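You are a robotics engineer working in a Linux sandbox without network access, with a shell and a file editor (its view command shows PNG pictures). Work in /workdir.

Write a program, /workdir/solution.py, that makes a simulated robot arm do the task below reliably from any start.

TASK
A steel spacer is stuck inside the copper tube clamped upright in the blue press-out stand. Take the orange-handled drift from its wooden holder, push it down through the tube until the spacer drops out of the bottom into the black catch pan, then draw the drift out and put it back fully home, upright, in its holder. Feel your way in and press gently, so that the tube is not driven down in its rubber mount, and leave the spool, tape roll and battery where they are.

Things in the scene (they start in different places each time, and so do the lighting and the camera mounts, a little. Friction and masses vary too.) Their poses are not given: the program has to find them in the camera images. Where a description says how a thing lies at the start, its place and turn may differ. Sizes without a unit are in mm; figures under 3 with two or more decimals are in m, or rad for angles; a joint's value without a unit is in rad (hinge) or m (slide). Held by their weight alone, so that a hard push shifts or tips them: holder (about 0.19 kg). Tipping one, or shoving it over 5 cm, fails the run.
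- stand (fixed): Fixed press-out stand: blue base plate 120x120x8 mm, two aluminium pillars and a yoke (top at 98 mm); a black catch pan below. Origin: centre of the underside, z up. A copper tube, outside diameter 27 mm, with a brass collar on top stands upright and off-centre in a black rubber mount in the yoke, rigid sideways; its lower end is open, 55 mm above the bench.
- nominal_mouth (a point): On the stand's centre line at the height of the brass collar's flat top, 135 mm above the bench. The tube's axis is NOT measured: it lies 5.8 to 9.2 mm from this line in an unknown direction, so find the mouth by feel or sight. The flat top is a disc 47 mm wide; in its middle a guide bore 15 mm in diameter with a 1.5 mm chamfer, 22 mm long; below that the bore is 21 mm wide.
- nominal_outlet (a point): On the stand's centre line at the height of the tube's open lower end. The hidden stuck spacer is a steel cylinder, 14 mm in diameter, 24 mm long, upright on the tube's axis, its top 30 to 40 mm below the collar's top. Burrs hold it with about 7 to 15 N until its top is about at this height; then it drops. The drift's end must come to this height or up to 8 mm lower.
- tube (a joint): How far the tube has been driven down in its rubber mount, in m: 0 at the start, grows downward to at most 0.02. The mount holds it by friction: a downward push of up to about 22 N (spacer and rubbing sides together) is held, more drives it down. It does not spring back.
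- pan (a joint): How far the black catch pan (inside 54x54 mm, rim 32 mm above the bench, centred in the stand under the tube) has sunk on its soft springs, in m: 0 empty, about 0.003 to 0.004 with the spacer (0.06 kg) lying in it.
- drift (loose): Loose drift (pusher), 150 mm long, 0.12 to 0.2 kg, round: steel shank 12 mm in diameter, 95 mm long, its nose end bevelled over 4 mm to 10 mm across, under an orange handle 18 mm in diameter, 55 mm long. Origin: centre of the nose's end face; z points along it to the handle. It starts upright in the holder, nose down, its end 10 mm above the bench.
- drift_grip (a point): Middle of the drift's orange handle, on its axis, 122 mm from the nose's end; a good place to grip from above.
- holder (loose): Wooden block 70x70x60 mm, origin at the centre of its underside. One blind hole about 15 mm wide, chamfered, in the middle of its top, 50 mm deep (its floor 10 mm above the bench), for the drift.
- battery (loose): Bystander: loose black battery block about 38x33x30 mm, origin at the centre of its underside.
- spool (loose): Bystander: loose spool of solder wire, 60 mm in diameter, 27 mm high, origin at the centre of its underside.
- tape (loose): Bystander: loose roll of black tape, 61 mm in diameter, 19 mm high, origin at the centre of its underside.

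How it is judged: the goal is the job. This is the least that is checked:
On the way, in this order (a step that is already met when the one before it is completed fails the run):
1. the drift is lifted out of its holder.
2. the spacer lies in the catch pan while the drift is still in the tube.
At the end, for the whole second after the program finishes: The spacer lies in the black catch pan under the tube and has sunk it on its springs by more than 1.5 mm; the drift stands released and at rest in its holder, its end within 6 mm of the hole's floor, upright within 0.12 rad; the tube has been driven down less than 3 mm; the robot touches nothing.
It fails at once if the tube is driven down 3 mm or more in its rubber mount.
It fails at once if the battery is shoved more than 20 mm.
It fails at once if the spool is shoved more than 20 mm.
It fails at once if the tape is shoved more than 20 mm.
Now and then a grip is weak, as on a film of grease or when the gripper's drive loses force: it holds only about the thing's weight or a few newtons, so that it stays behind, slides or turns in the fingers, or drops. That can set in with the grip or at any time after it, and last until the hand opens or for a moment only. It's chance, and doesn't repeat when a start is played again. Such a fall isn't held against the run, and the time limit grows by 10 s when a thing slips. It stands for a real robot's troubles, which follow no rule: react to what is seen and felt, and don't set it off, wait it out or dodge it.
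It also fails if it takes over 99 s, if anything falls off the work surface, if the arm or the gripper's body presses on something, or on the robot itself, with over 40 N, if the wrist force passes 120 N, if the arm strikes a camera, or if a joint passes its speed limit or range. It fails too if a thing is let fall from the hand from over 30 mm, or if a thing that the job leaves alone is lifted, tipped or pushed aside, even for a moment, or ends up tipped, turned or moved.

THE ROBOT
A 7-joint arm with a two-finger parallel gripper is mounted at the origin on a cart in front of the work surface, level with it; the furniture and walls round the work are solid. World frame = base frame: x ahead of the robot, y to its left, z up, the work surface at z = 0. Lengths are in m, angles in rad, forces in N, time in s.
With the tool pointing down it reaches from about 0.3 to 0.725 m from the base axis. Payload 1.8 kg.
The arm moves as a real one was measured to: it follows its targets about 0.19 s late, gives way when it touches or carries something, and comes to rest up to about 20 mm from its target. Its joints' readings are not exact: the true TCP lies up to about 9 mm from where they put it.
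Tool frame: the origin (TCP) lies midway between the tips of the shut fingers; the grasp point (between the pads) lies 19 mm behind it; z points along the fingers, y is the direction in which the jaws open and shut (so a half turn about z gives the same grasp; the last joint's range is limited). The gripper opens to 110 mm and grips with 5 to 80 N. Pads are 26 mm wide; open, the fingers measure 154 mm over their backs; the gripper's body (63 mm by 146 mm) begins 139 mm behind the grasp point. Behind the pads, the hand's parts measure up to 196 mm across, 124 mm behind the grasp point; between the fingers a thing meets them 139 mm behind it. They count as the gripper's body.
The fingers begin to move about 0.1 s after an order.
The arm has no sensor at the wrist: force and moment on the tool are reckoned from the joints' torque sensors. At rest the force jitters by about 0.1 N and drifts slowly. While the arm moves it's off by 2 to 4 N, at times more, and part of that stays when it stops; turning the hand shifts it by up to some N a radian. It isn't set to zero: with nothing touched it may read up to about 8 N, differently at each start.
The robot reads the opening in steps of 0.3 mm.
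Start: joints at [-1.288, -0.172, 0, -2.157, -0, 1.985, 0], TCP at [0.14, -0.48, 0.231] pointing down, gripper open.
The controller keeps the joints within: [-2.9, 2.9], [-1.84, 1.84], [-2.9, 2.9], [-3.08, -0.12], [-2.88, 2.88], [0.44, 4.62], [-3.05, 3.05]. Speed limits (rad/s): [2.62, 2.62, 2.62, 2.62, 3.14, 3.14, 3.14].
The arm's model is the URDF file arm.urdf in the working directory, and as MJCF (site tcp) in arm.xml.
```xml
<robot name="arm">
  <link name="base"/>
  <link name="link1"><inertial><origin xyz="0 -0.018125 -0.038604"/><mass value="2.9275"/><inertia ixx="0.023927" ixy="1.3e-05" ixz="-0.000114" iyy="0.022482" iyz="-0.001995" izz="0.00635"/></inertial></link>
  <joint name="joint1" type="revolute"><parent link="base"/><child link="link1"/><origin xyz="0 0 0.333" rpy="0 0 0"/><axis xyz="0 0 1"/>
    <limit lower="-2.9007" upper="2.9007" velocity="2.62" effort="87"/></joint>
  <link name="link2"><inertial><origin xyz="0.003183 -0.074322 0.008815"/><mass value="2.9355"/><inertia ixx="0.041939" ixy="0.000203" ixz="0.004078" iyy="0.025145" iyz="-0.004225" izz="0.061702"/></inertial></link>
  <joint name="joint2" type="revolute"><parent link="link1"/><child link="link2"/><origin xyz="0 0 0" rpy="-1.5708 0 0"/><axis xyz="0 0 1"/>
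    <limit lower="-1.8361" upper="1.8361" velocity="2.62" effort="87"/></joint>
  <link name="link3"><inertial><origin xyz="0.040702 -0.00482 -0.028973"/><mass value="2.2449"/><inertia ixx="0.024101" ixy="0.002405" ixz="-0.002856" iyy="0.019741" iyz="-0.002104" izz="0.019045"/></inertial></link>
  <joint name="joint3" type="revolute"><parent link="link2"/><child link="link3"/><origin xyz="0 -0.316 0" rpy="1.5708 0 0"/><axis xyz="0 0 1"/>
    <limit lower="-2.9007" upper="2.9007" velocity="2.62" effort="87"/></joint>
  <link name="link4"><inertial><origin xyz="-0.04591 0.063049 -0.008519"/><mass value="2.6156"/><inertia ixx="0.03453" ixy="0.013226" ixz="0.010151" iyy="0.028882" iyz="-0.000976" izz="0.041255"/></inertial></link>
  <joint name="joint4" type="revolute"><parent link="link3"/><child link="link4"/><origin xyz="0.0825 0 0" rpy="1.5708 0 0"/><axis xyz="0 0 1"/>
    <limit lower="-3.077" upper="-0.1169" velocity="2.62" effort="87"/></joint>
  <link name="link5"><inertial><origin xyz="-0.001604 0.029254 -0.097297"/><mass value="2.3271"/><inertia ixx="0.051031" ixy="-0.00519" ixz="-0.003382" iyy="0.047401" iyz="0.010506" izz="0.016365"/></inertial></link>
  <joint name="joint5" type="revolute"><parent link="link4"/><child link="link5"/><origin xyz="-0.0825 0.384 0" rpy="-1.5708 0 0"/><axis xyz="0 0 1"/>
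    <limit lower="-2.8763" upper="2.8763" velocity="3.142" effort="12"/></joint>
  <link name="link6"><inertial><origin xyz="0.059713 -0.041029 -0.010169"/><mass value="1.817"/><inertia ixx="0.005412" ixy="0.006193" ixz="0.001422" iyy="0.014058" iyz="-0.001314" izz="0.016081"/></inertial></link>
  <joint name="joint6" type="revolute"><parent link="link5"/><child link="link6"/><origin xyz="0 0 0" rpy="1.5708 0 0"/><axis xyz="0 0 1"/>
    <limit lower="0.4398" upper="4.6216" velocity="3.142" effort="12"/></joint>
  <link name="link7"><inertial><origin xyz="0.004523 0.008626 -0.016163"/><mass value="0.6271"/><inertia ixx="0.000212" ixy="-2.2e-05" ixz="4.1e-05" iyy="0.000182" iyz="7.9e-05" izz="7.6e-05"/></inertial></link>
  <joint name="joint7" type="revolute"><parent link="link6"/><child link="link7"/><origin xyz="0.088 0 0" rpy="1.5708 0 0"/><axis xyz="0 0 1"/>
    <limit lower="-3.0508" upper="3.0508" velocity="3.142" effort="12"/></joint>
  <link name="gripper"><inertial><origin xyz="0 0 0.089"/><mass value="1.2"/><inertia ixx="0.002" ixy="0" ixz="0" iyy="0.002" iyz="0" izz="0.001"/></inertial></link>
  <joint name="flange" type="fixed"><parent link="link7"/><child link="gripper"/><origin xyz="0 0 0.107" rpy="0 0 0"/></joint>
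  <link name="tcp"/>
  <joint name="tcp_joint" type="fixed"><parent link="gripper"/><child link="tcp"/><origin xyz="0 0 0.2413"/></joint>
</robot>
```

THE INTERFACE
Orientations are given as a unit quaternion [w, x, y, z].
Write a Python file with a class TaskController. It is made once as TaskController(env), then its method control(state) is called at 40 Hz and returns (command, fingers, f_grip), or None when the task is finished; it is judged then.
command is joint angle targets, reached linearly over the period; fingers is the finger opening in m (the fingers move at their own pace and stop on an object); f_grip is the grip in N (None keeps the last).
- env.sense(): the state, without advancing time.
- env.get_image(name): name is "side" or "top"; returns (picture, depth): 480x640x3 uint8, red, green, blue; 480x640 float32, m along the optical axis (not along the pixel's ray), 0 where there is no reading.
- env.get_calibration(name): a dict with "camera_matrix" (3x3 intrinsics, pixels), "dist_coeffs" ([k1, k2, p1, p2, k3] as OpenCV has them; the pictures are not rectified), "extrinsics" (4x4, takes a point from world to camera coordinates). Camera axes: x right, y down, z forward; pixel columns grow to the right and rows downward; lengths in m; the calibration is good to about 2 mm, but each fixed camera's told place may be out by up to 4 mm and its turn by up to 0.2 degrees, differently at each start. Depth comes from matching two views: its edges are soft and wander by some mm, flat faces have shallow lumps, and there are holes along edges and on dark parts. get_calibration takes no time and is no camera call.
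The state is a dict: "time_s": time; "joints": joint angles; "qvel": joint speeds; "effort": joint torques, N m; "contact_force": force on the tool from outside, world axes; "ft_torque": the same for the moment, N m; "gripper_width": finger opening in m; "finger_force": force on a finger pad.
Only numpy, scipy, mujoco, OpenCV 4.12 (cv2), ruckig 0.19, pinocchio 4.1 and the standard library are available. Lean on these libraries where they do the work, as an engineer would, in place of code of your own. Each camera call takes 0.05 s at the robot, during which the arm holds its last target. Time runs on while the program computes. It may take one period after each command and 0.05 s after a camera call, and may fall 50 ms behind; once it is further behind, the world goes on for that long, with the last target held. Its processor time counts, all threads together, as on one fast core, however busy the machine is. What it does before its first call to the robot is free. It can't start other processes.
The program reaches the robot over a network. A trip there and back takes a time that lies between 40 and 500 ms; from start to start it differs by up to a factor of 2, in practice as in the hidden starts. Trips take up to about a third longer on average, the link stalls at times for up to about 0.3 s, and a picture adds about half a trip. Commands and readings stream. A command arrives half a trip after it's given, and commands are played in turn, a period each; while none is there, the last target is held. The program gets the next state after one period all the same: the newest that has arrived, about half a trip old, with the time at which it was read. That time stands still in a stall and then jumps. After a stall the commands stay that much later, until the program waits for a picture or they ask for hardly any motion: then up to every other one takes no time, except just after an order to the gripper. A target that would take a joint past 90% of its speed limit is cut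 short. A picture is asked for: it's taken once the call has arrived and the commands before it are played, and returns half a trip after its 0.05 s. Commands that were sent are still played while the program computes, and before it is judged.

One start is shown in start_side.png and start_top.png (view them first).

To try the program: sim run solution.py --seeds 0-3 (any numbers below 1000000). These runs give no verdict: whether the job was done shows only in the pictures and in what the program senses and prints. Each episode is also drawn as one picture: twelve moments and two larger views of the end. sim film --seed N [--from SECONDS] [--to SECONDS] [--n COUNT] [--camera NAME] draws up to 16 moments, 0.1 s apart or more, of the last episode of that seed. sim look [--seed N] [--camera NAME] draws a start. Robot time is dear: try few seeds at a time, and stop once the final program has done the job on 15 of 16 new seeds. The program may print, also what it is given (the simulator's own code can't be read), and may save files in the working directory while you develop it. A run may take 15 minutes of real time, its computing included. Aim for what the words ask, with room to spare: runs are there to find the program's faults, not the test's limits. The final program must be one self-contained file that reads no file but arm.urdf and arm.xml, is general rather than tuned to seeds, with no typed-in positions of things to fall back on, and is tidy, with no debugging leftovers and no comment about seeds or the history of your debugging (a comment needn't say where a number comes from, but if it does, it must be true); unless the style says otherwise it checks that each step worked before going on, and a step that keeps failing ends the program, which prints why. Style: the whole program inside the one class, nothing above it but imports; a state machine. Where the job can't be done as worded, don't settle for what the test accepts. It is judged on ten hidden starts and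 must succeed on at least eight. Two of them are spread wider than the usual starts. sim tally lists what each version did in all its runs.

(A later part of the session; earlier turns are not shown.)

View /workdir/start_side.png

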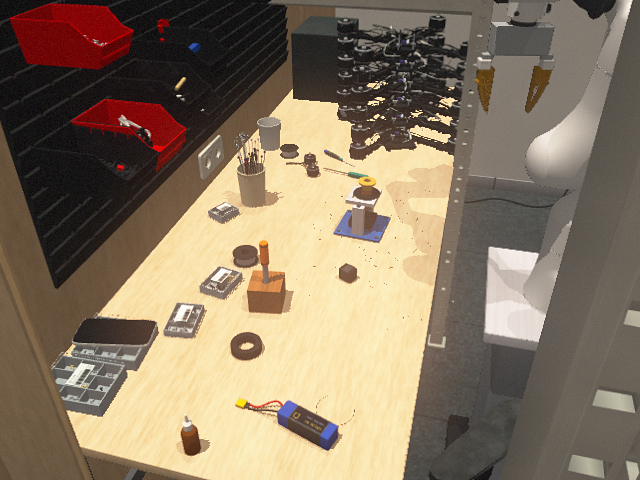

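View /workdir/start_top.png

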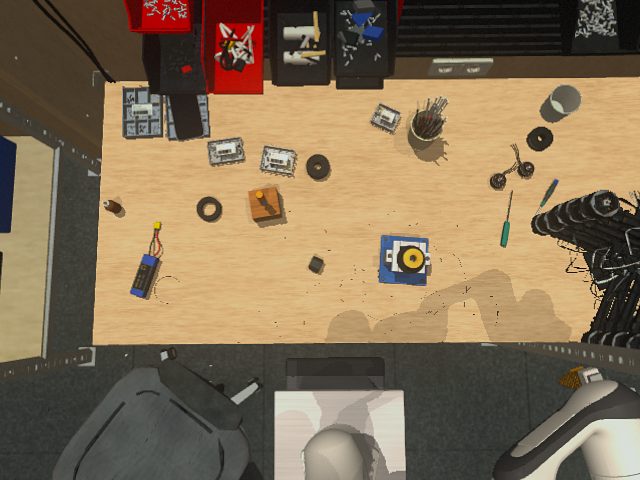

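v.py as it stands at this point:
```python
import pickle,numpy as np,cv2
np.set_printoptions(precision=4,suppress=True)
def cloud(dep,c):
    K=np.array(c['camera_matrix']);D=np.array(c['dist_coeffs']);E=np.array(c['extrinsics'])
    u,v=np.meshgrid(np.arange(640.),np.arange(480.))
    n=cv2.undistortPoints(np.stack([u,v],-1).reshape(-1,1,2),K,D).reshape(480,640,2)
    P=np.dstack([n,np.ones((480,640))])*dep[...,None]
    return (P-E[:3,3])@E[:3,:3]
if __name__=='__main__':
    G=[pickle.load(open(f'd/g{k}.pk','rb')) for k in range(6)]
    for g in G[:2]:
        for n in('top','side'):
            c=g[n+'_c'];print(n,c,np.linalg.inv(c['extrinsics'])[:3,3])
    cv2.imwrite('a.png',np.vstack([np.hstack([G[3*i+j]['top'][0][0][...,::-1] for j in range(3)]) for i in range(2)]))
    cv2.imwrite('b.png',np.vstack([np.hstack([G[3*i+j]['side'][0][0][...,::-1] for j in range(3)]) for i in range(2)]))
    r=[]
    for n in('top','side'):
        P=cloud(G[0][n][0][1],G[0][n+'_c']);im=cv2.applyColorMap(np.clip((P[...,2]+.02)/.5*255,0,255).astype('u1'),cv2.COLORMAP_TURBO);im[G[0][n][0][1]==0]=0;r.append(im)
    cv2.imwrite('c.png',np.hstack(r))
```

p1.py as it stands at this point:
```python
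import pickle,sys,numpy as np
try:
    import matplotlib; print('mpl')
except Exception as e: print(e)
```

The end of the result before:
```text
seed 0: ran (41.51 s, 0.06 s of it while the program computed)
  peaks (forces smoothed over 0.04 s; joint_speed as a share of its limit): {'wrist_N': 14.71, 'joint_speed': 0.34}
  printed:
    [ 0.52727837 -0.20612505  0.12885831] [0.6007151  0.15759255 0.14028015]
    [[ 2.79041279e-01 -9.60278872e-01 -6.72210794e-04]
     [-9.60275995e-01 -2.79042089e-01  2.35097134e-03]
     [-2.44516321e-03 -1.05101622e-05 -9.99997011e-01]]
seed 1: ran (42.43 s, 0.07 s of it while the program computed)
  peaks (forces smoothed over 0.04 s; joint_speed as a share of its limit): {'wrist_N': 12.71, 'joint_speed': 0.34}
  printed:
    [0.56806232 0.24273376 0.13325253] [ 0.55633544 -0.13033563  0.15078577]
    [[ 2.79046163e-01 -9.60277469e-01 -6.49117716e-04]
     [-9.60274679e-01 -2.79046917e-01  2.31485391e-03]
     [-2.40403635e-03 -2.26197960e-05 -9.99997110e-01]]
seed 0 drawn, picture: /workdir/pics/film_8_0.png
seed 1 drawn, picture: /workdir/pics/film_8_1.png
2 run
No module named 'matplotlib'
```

```bash
cd /workdir; cat > pl.py <<'E'
import numpy as np,cv2
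COL=[(0,0,220),(0,160,0),(220,0,0),(0,160,220),(200,0,200),(160,160,0),(0,0,0)]
def plot(t,panels,fn,tags=None,W=1800,H=260):
    ims=[]
    for name,Y in panels:
        Y=np.asarray(Y,float).reshape(len(t),-1);im=np.full((H,W,3),255,'u1');lo,hi=np.nanmin(Y),np.nanmax(Y)+1e-9
        X=60+(t-t[0])/(t[-1]-t[0])*(W-70);f=lambda y:H-15-(y-lo)/(hi-lo)*(H-30)
        st=10**np.floor(np.log10((hi-lo)/2));st*=1 if (hi-lo)/st<9 else 2
        for y in np.arange(np.ceil(lo/st)*st,hi,st): cv2.line(im,(60,int(f(y))),(W,int(f(y))),(225,225,225));cv2.putText(im,f'{y:.4g}',(2,int(f(y))+4),0,.4,(0,0,0))
        for x in np.arange(np.ceil(t[0]),t[-1],1 if t[-1]-t[0]<45 else 2): u=int(np.interp(x,t,X));cv2.line(im,(u,0),(u,H),(235,235,235));cv2.putText(im,f'{x:.0f}',(u,H-2),0,.35,(0,0,0))
        if tags is not None:
            for i in range(1,len(t)):
                if tags[i]!=tags[i-1]: cv2.line(im,(int(X[i]),0),(int(X[i]),H),(150,150,150));cv2.putText(im,str(tags[i]),(int(X[i]),24),0,.4,(90,90,90))
        for k in range(Y.shape[1]): cv2.polylines(im,[np.c_[X,f(np.nan_to_num(Y[:,k]))].astype(np.int32)],False,COL[k%7],1,cv2.LINE_AA)
        cv2.putText(im,name,(70,12),0,.5,(0,0,0));ims.append(im)
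    cv2.imwrite(fn,np.vstack(ims))
E
cat > p1.py <<'E'
from v import *;from pl import *
for k in (0,1):
    o=pickle.load(open(f'd/e{k}.pk','rb'));L=o['log'];A=lambda n:np.array([l[n] for l in L])
    t=A('time_s');i=np.argmax(A('tag')=='hover')
    plot(t,[('p-pc mm',np.clip((A('p')-A('pc'))*1e3,-25,25)),('p',np.clip(np.c_[A('p')-A('pc')[i],A('pc')-A('pc')[i]]*1e3,-15,25)),('q-qc mrad',np.clip((A('joints')-A('q'))*1e3,-30,30)),('F',A('contact_force')),('M',A('ft_torque')),('z',np.clip(np.c_[A('p')[:,2],A('pc')[:,2]],.1,.2))],f'p{k}.png',A('tag'))
    rows=[]
    for tag,s,tp,st in o['pics']:
        p=min(L,key=lambda l:abs(l['time_s']-st['time_s']))['p'];r=[]
        for n,(im,dep) in(('side',s),('top',tp)):
            c=o[n+'_c'];E=c['extrinsics'];uv=cv2.projectPoints(p[None],cv2.Rodrigues(E[:3,:3])[0],E[:3,3],c['camera_matrix'],c['dist_coeffs'])[0].ravel()
            u,v=uv.round().astype(int);im=np.pad(im,((100,100),(100,100),(0,0)))
            cr=cv2.resize(im[v+10:v+150,u+40:u+160,::-1],None,fx=4,fy=4,interpolation=cv2.INTER_NEAREST);cv2.circle(cr,(int((uv[0]-u+60.5)*4),int((uv[1]-v+90.5)*4)),3,(255,0,255),-1);r.append(cr)
        rows.append(np.vstack(r))
    cv2.imwrite(f'i{k}.png',np.hstack(rows))
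E
python p1.py
```

View /workdir/p0.png

View /workdir/p1.png

View /workdir/i0.png

View /workdir/i1.png

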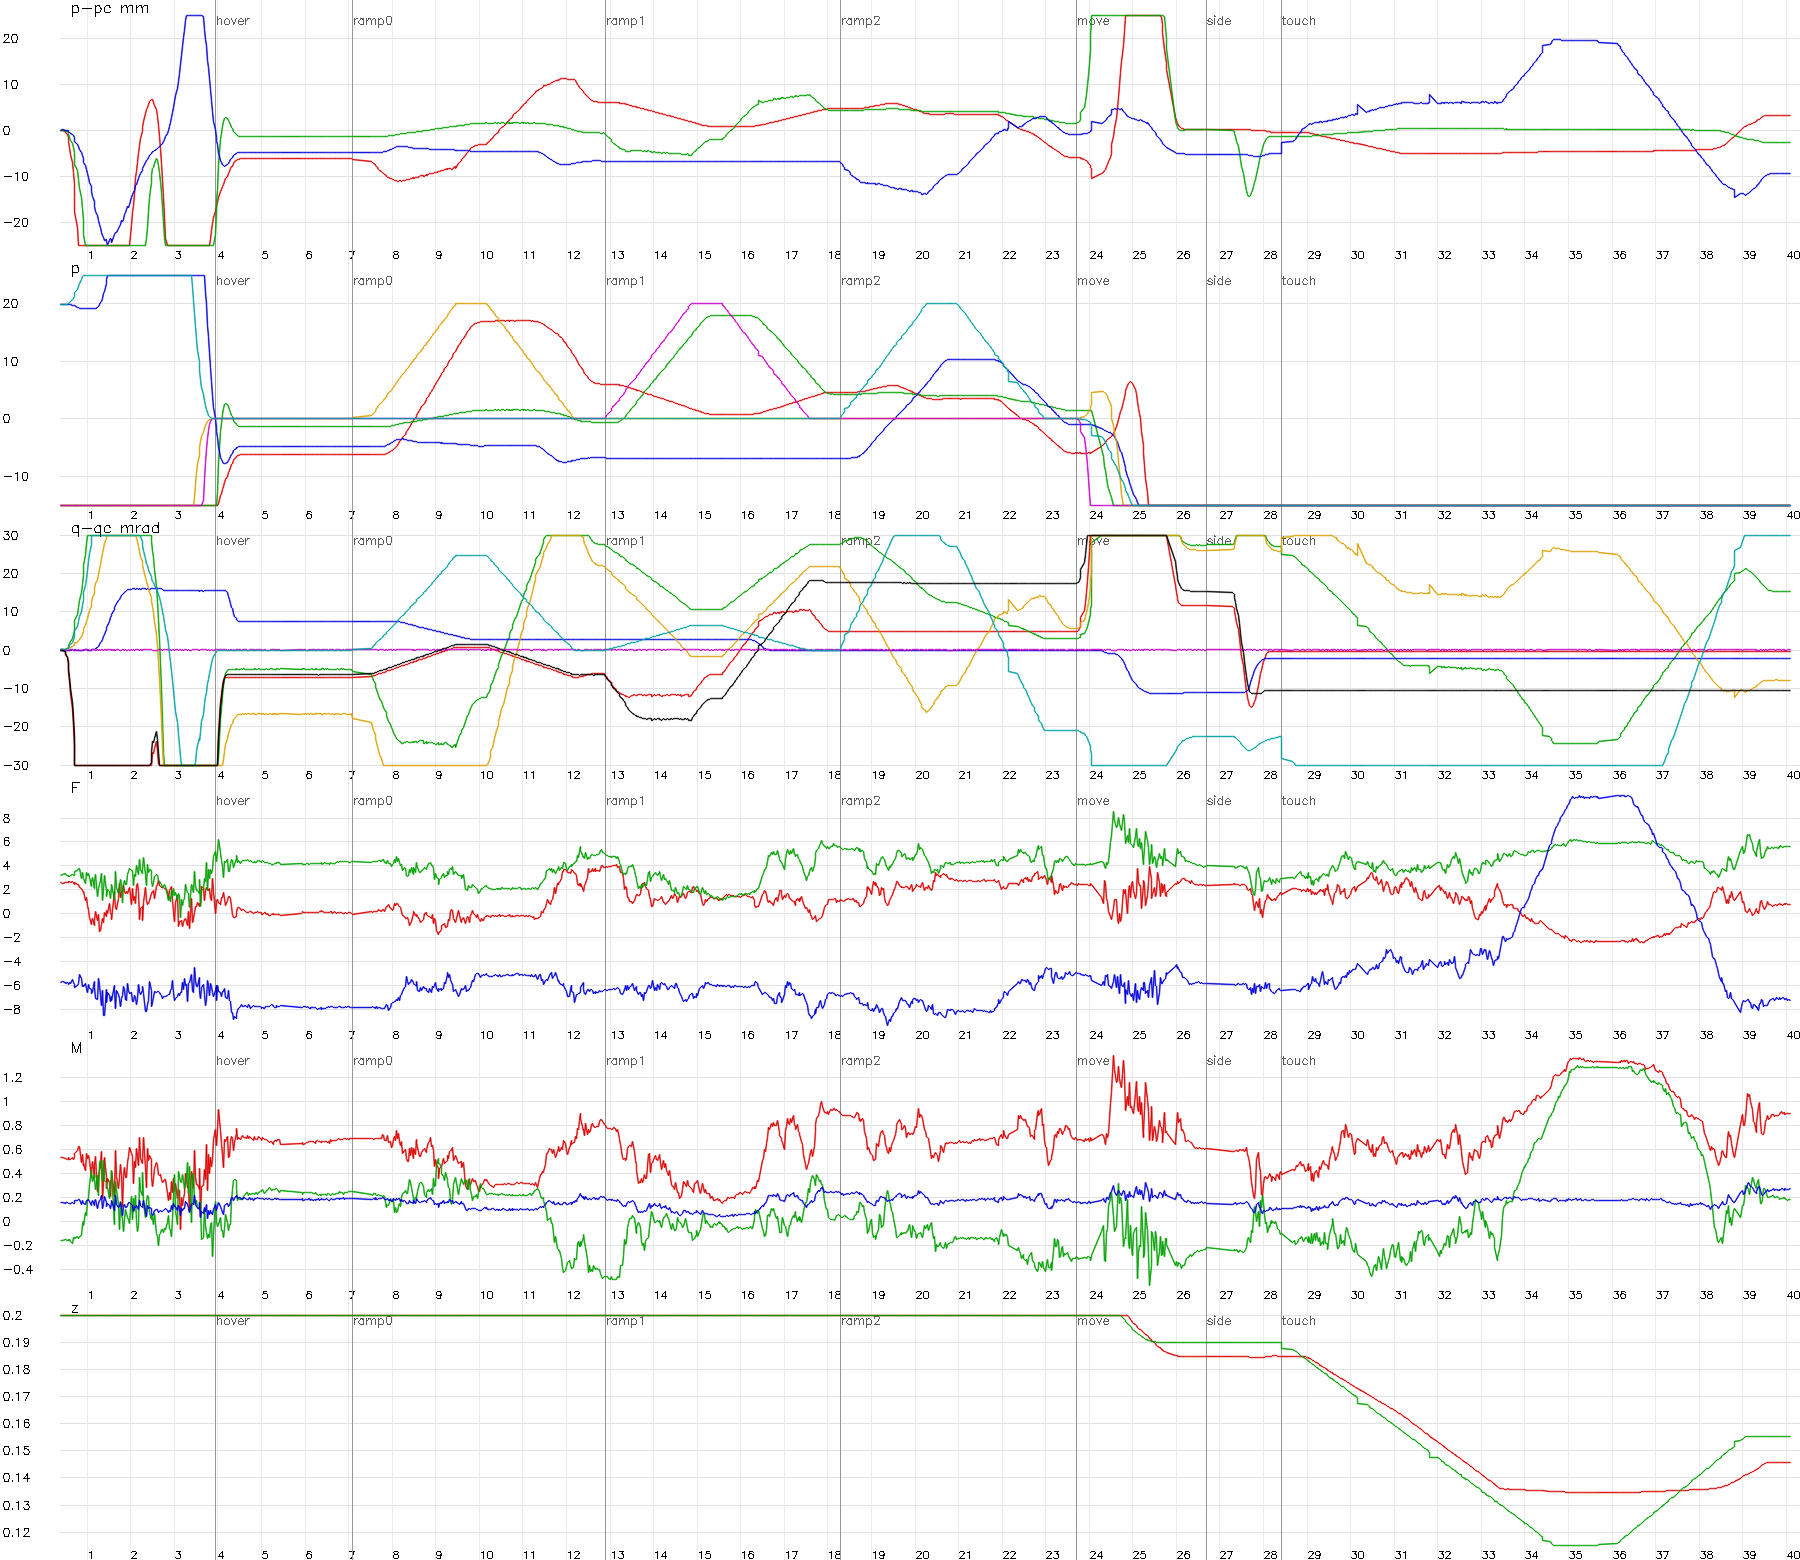

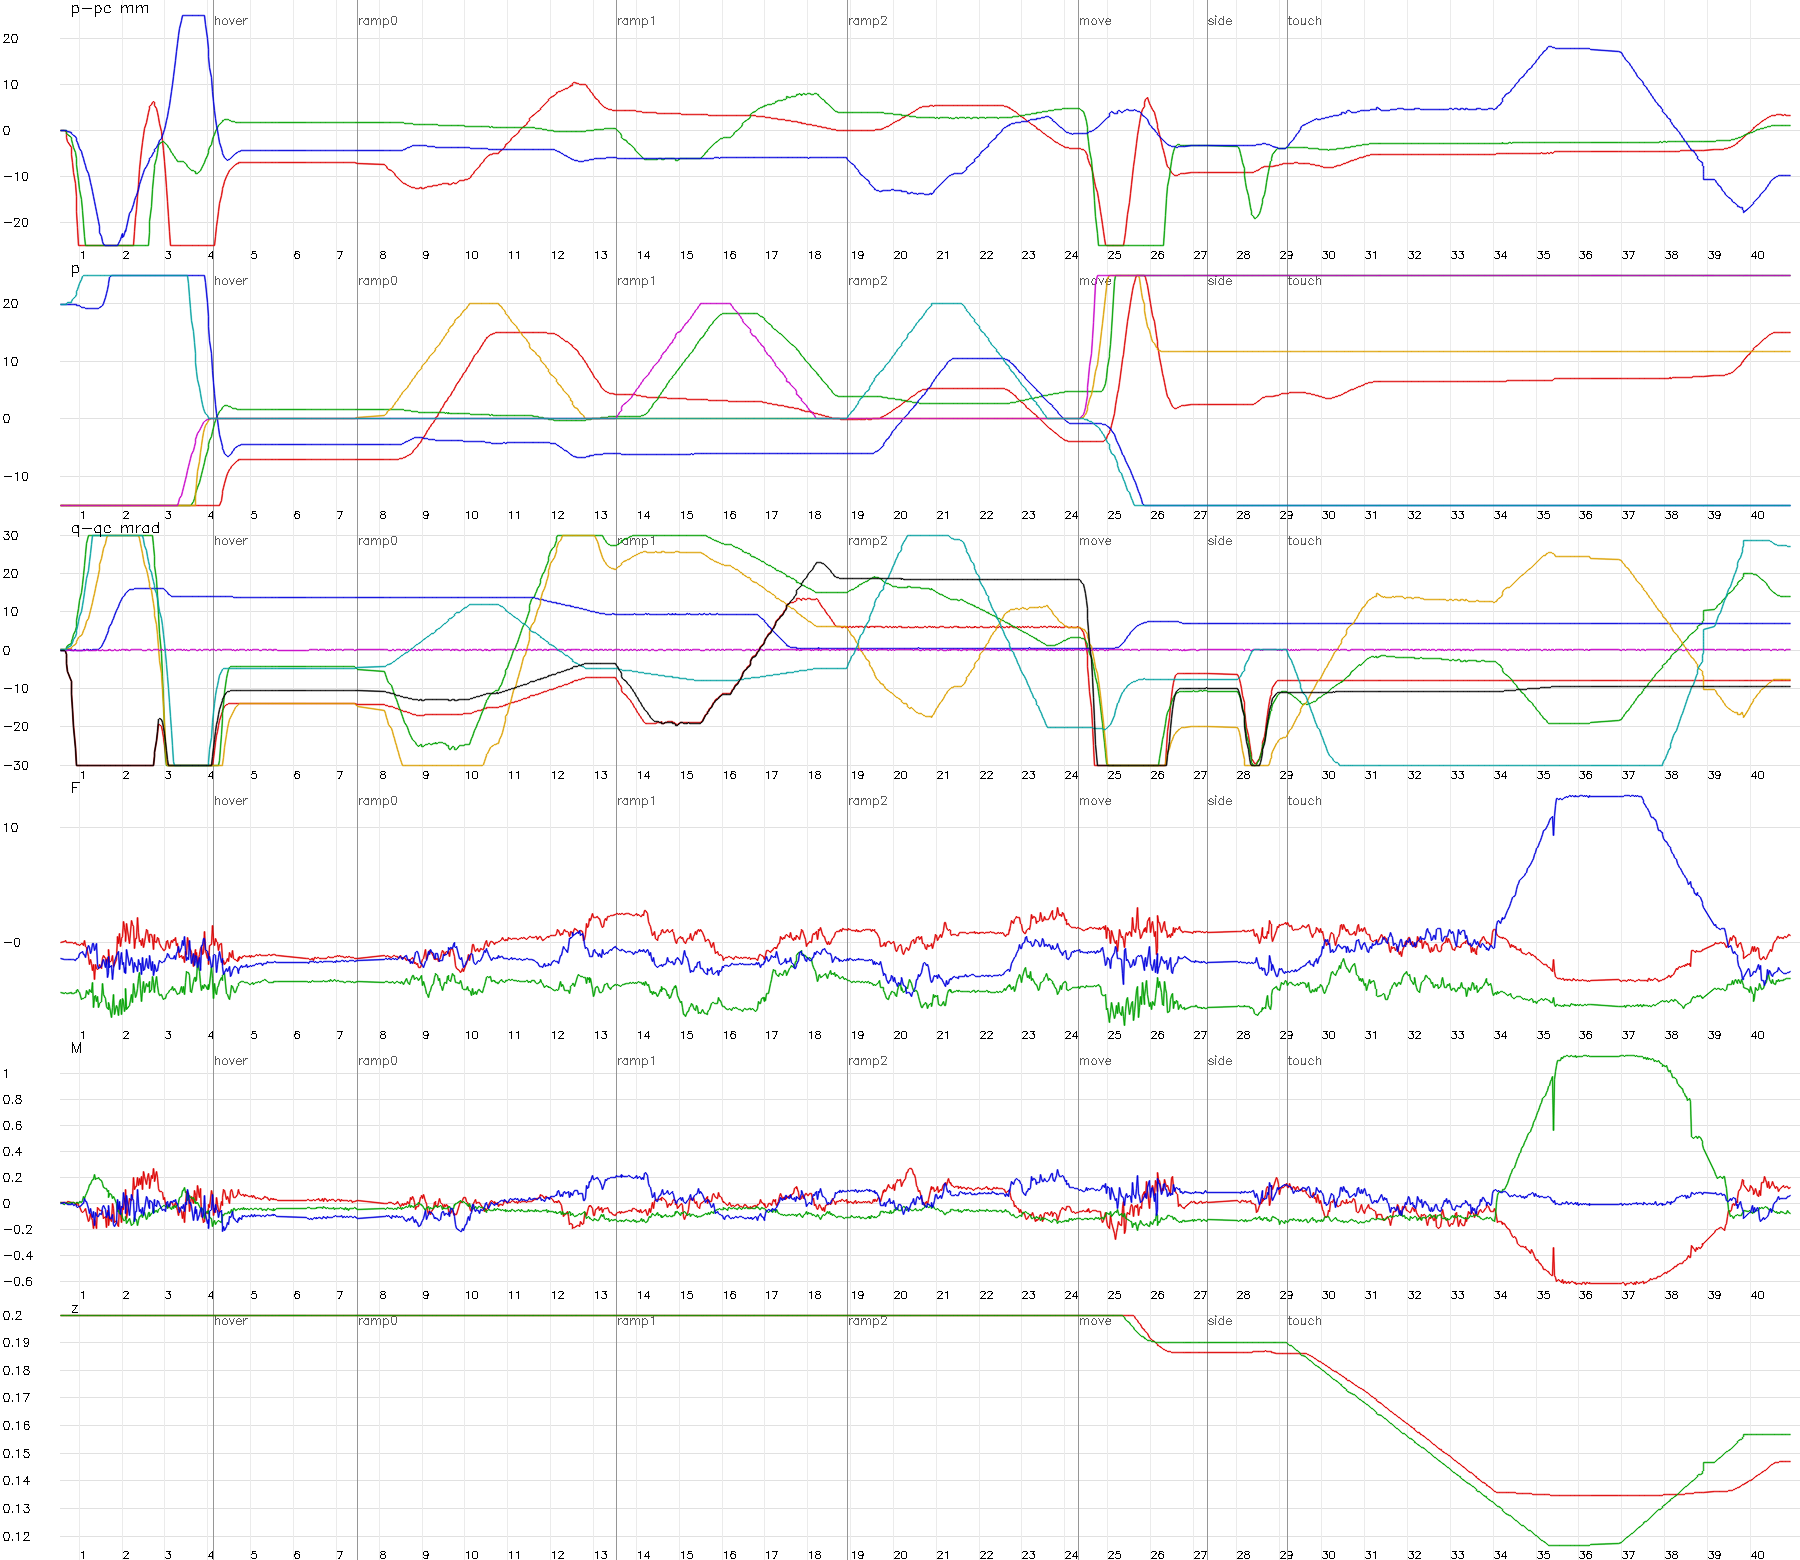

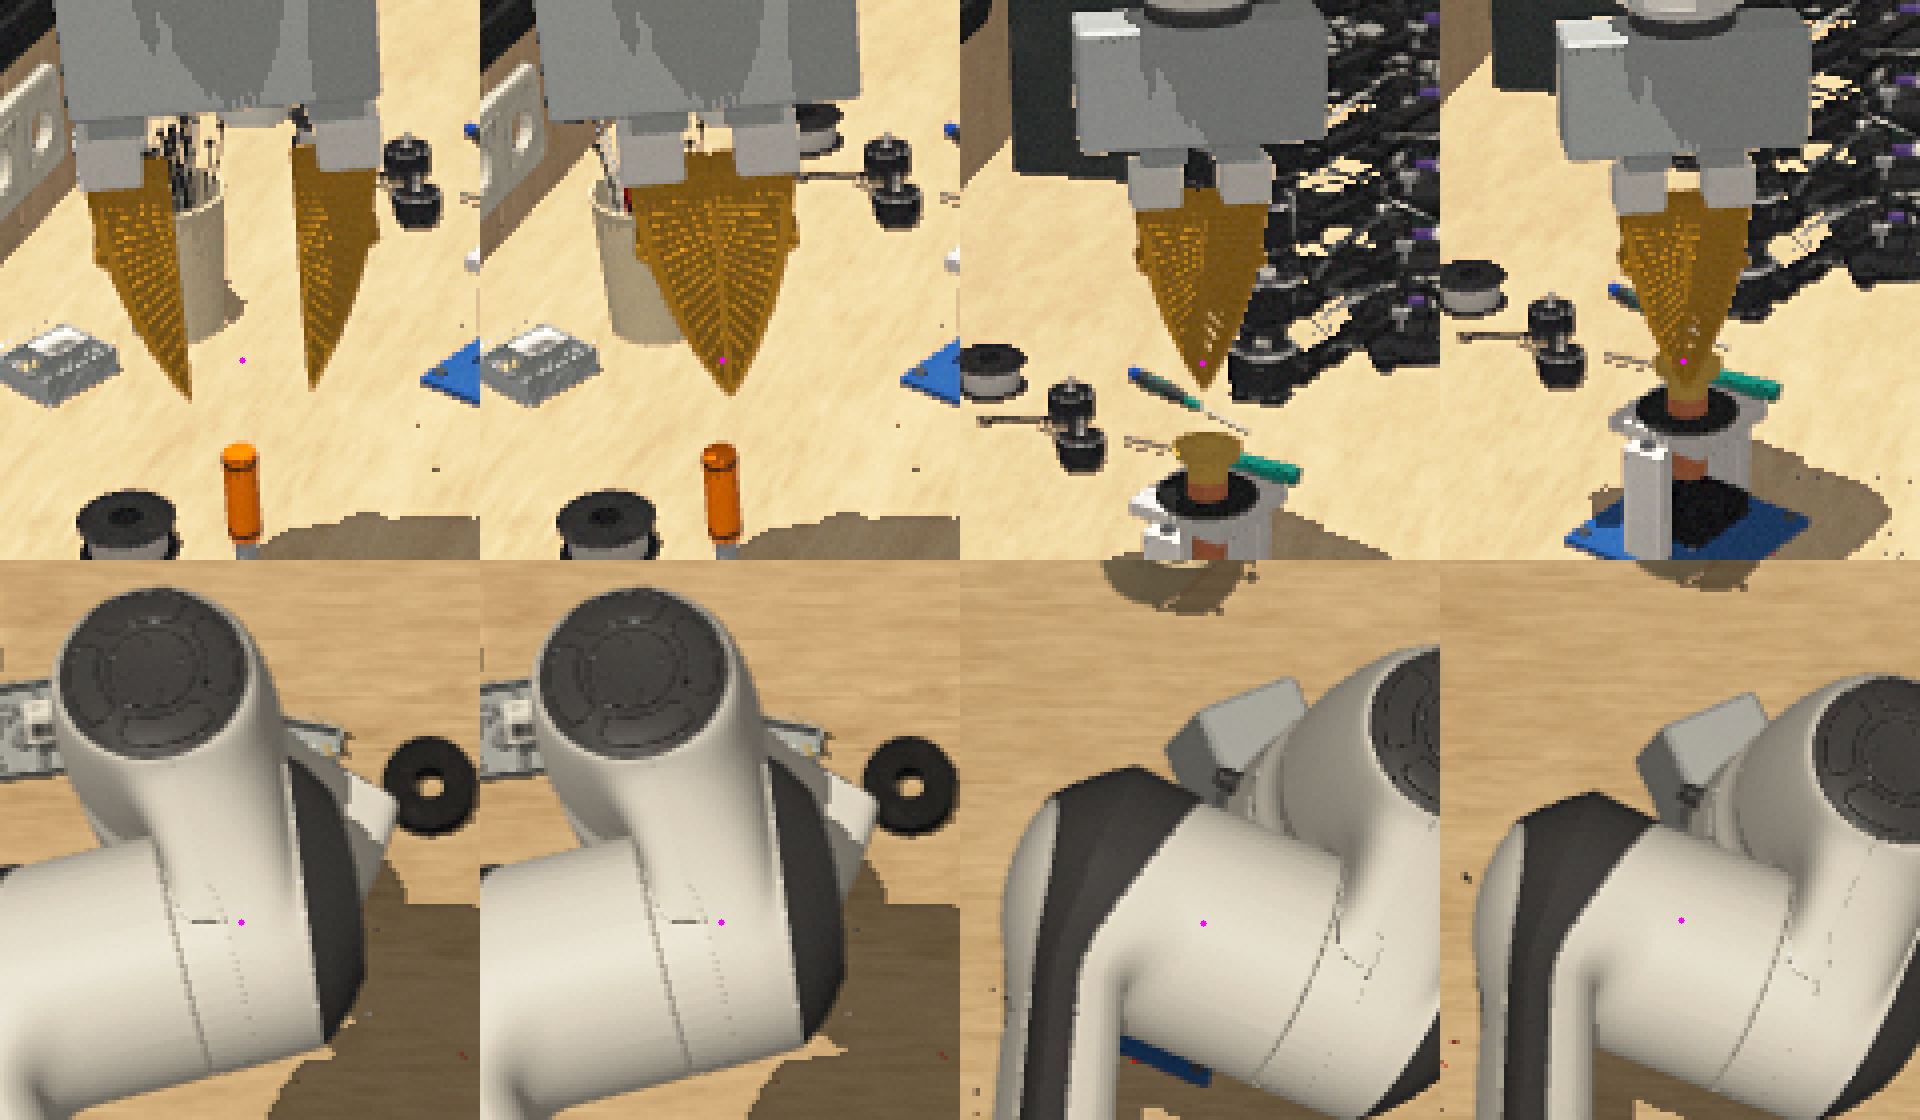

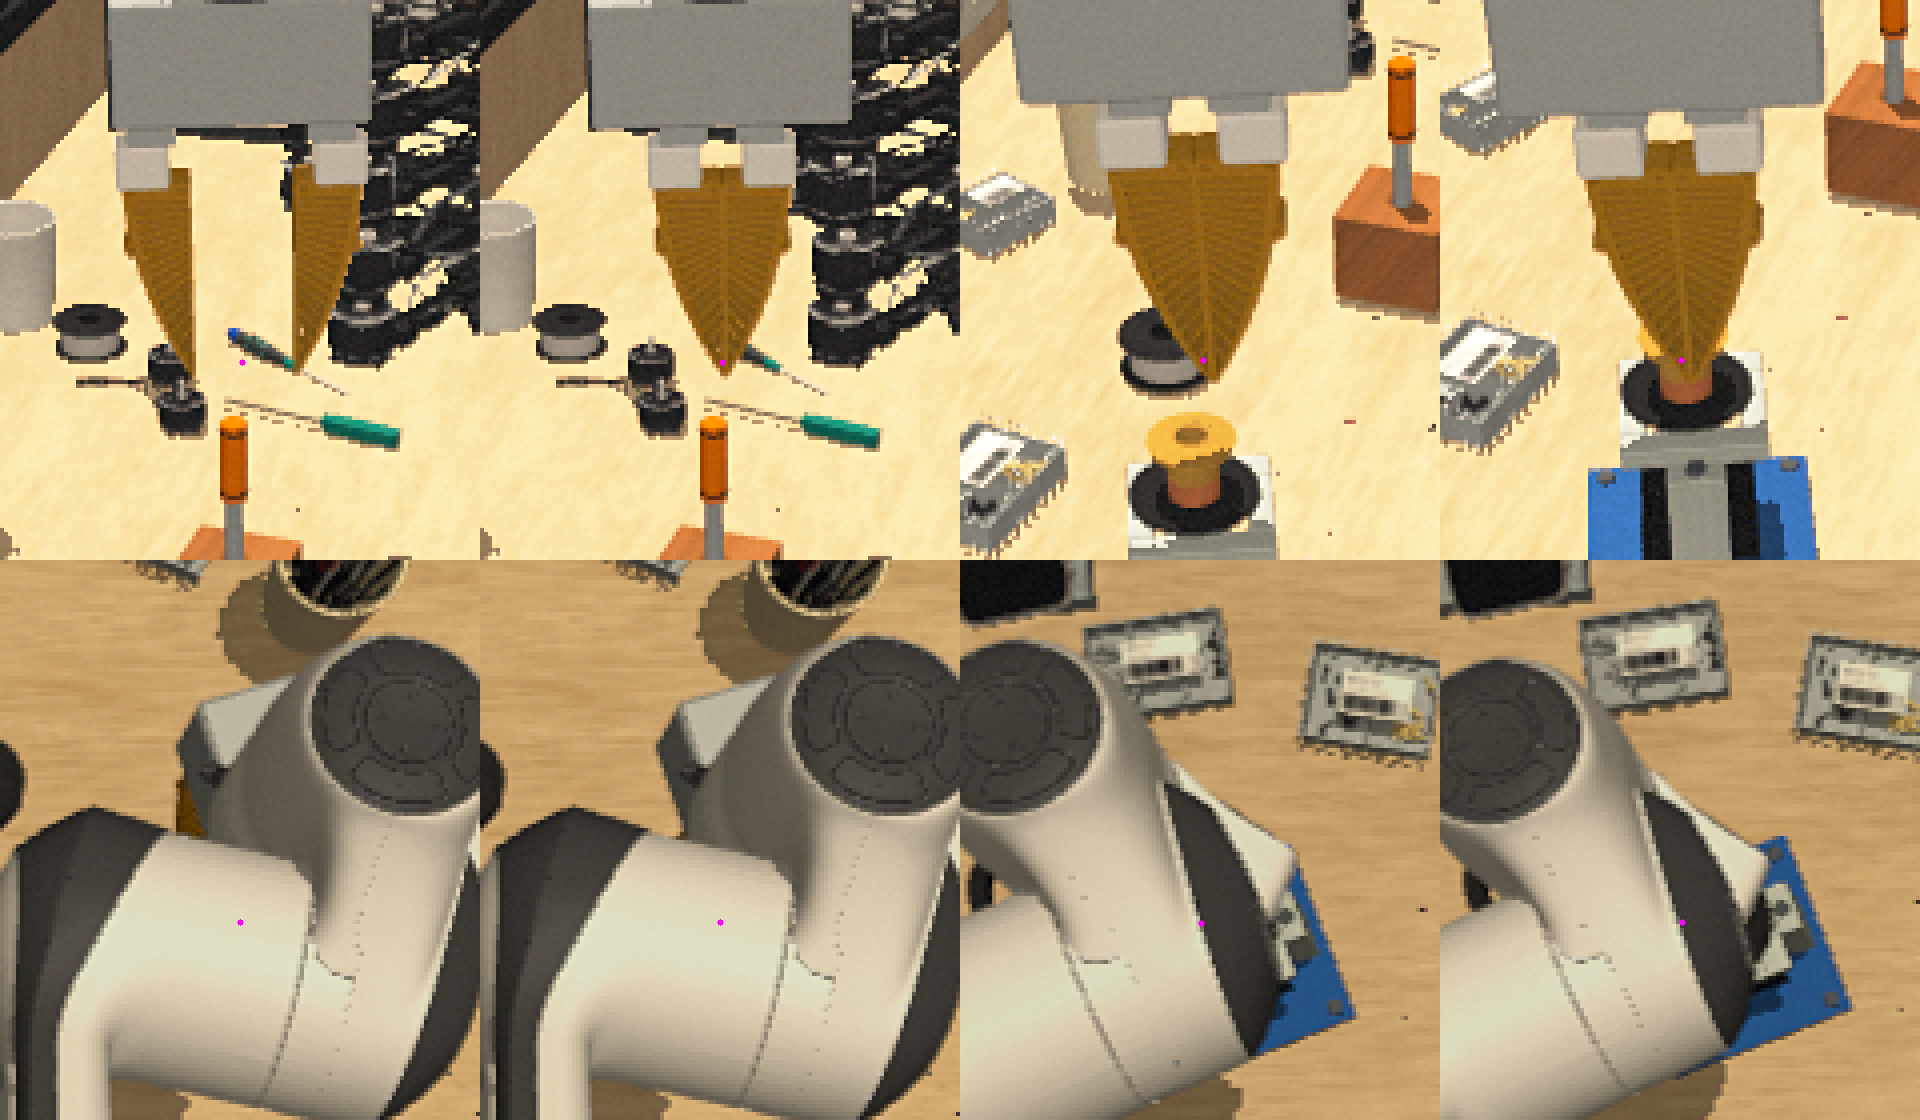

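```bash
cd /workdir; cat > id.py <<'E'
from v import *;from pl import *
import mujoco
from scipy.optimize import least_squares
from scipy.signal import savgol_filter as sg
m=mujoco.MjModel.from_xml_path('arm.xml');d=mujoco.MjData(m)
def kin(q):
    d.qpos[:]=q;mujoco.mj_forward(m,d);J=np.zeros((6,7));mujoco.mj_jacSite(m,d,J[:3],J[3:],0)
    Jf=np.zeros((6,7));mujoco.mj_jacBody(m,d,Jf[:3],Jf[3:],m.body('gripper').id);M=np.zeros((7,7));mujoco.mj_fullM(m,M,d.qM) if hasattr(d,'qM') else mujoco.mj_fullM(m,d,M);return J,Jf,M,d.qfrc_bias.copy()
if __name__=='__main__':
  for k in(0,1):
    o=pickle.load(open(f'd/e{k}.pk','rb'));L=o['log'];A=lambda n:np.array([l[n] for l in L])
    t=A('time_s');print(np.unique(np.round(np.diff(t),3),return_counts=True))
    q=A('joints');qc=A('q');v=A('qvel');Ks=[kin(x) for x in q]
    Kq=np.diag([40,30,50,25,35,25,10.]);Dq=np.diag([4,6,5,5,3,2,1.]);Kx=np.diag([750,750,750,15,15,15.]);Dx=np.diag([37,37,37,2,2,2.])
    i0=np.argmax(abs(qc-qc[0]).max(1)>.02);i1=np.argmax(abs(q-q[0]).max(1)>.02);print(i1-i0)
    dl=[7,12][k];qd=np.vstack([qc[:1].repeat(dl,0),qc[:-dl]])
    tau=np.array([(Kq+K[1].T@Kx@K[1])@(qd[i]-q[i])-(Dq+K[1].T@Dx@K[1])@v[i] for i,K in enumerate(Ks)])
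    plot(t,[(f'j{j+1}',np.c_[np.clip(tau[:,j],-3,3),np.clip(v[:,j]*50,-1,1)]) for j in range(7)],f'p{k}.png',A('tag'),H=200)
E
python id.py
```

View /workdir/p0.png

```text
(array([0.   , 0.008, 0.017, 0.025, 0.033, 0.042, 0.05 , 0.058, 0.067,
       0.075, 0.092, 0.1  , 0.133, 0.175, 0.183, 0.192, 0.2  , 0.208,
       0.233, 0.258, 0.433, 0.442, 0.467, 0.592]), array([ 79,  68, 280, 737, 232,  70,  26,   3,   1,   2,   1,   1,   1,
         1,   1,   1,   1,   1,   1,   1,   1,   1,   1,   1]))
Traceback (most recent call last):
  File "/workdir/id.py", line 13, in <module>
    q=A('joints');qc=A('q');v=A('qvel');Ks=[kin(x) for x in q]
                                            ~~~^^^
  File "/workdir/id.py", line 8, in kin
    Jf=np.zeros((6,7));mujoco.mj_jacBody(m,d,Jf[:3],Jf[3:],m.body('gripper').id);M=np.zeros((7,7));mujoco.mj_fullM(m,M,d.qM) if hasattr(d,'qM') else mujoco.mj_fullM(m,d,M);return J,Jf,M,d.qfrc_bias.copy()
                                                                                                   ~~~~~~~~~~~~~~~^^^^^^^^^^
TypeError: mj_fullM(): incompatible function arguments. The following argument types are supported:
    1. (m: mujoco._structs.MjModel, d: mujoco._structs.MjData, dst: typing.Annotated[numpy.typing.NDArray[numpy.float64], "[m, n]", "flags.writeable", "flags.c_contiguous"]) -> None

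Invoked with: <mujoco._structs.MjModel object at 0x7f3ce73b2cf0>, array([[0., 0., 0., 0., 0., 0., 0.],
       [0., 0., 0., 0., 0., 0., 0.],
       [0., 0., 0., 0., 0., 0., 0.],
       [0., 0., 0., 0., 0., 0., 0.],
       [0., 0., 0., 0., 0., 0., 0.],
       [0., 0., 0., 0., 0., 0., 0.],
       [0., 0., 0., 0., 0., 0., 0.]]), array([ 1.5458,  2.3162, -0.0143,  1.5589, -0.0149,  1.3382,  1.326 ,
       -0.0168, -1.0825, -0.015 ,  0.1141,  0.0168,  0.071 , -0.0081,
        0.0753,  0.1351,  0.0027,  0.2171, -0.0026, -0.1269, -0.0022,
        0.0335,  0.0002,  0.0006, -0.0003, -0.0026, -0.0015, -0.0026])
```

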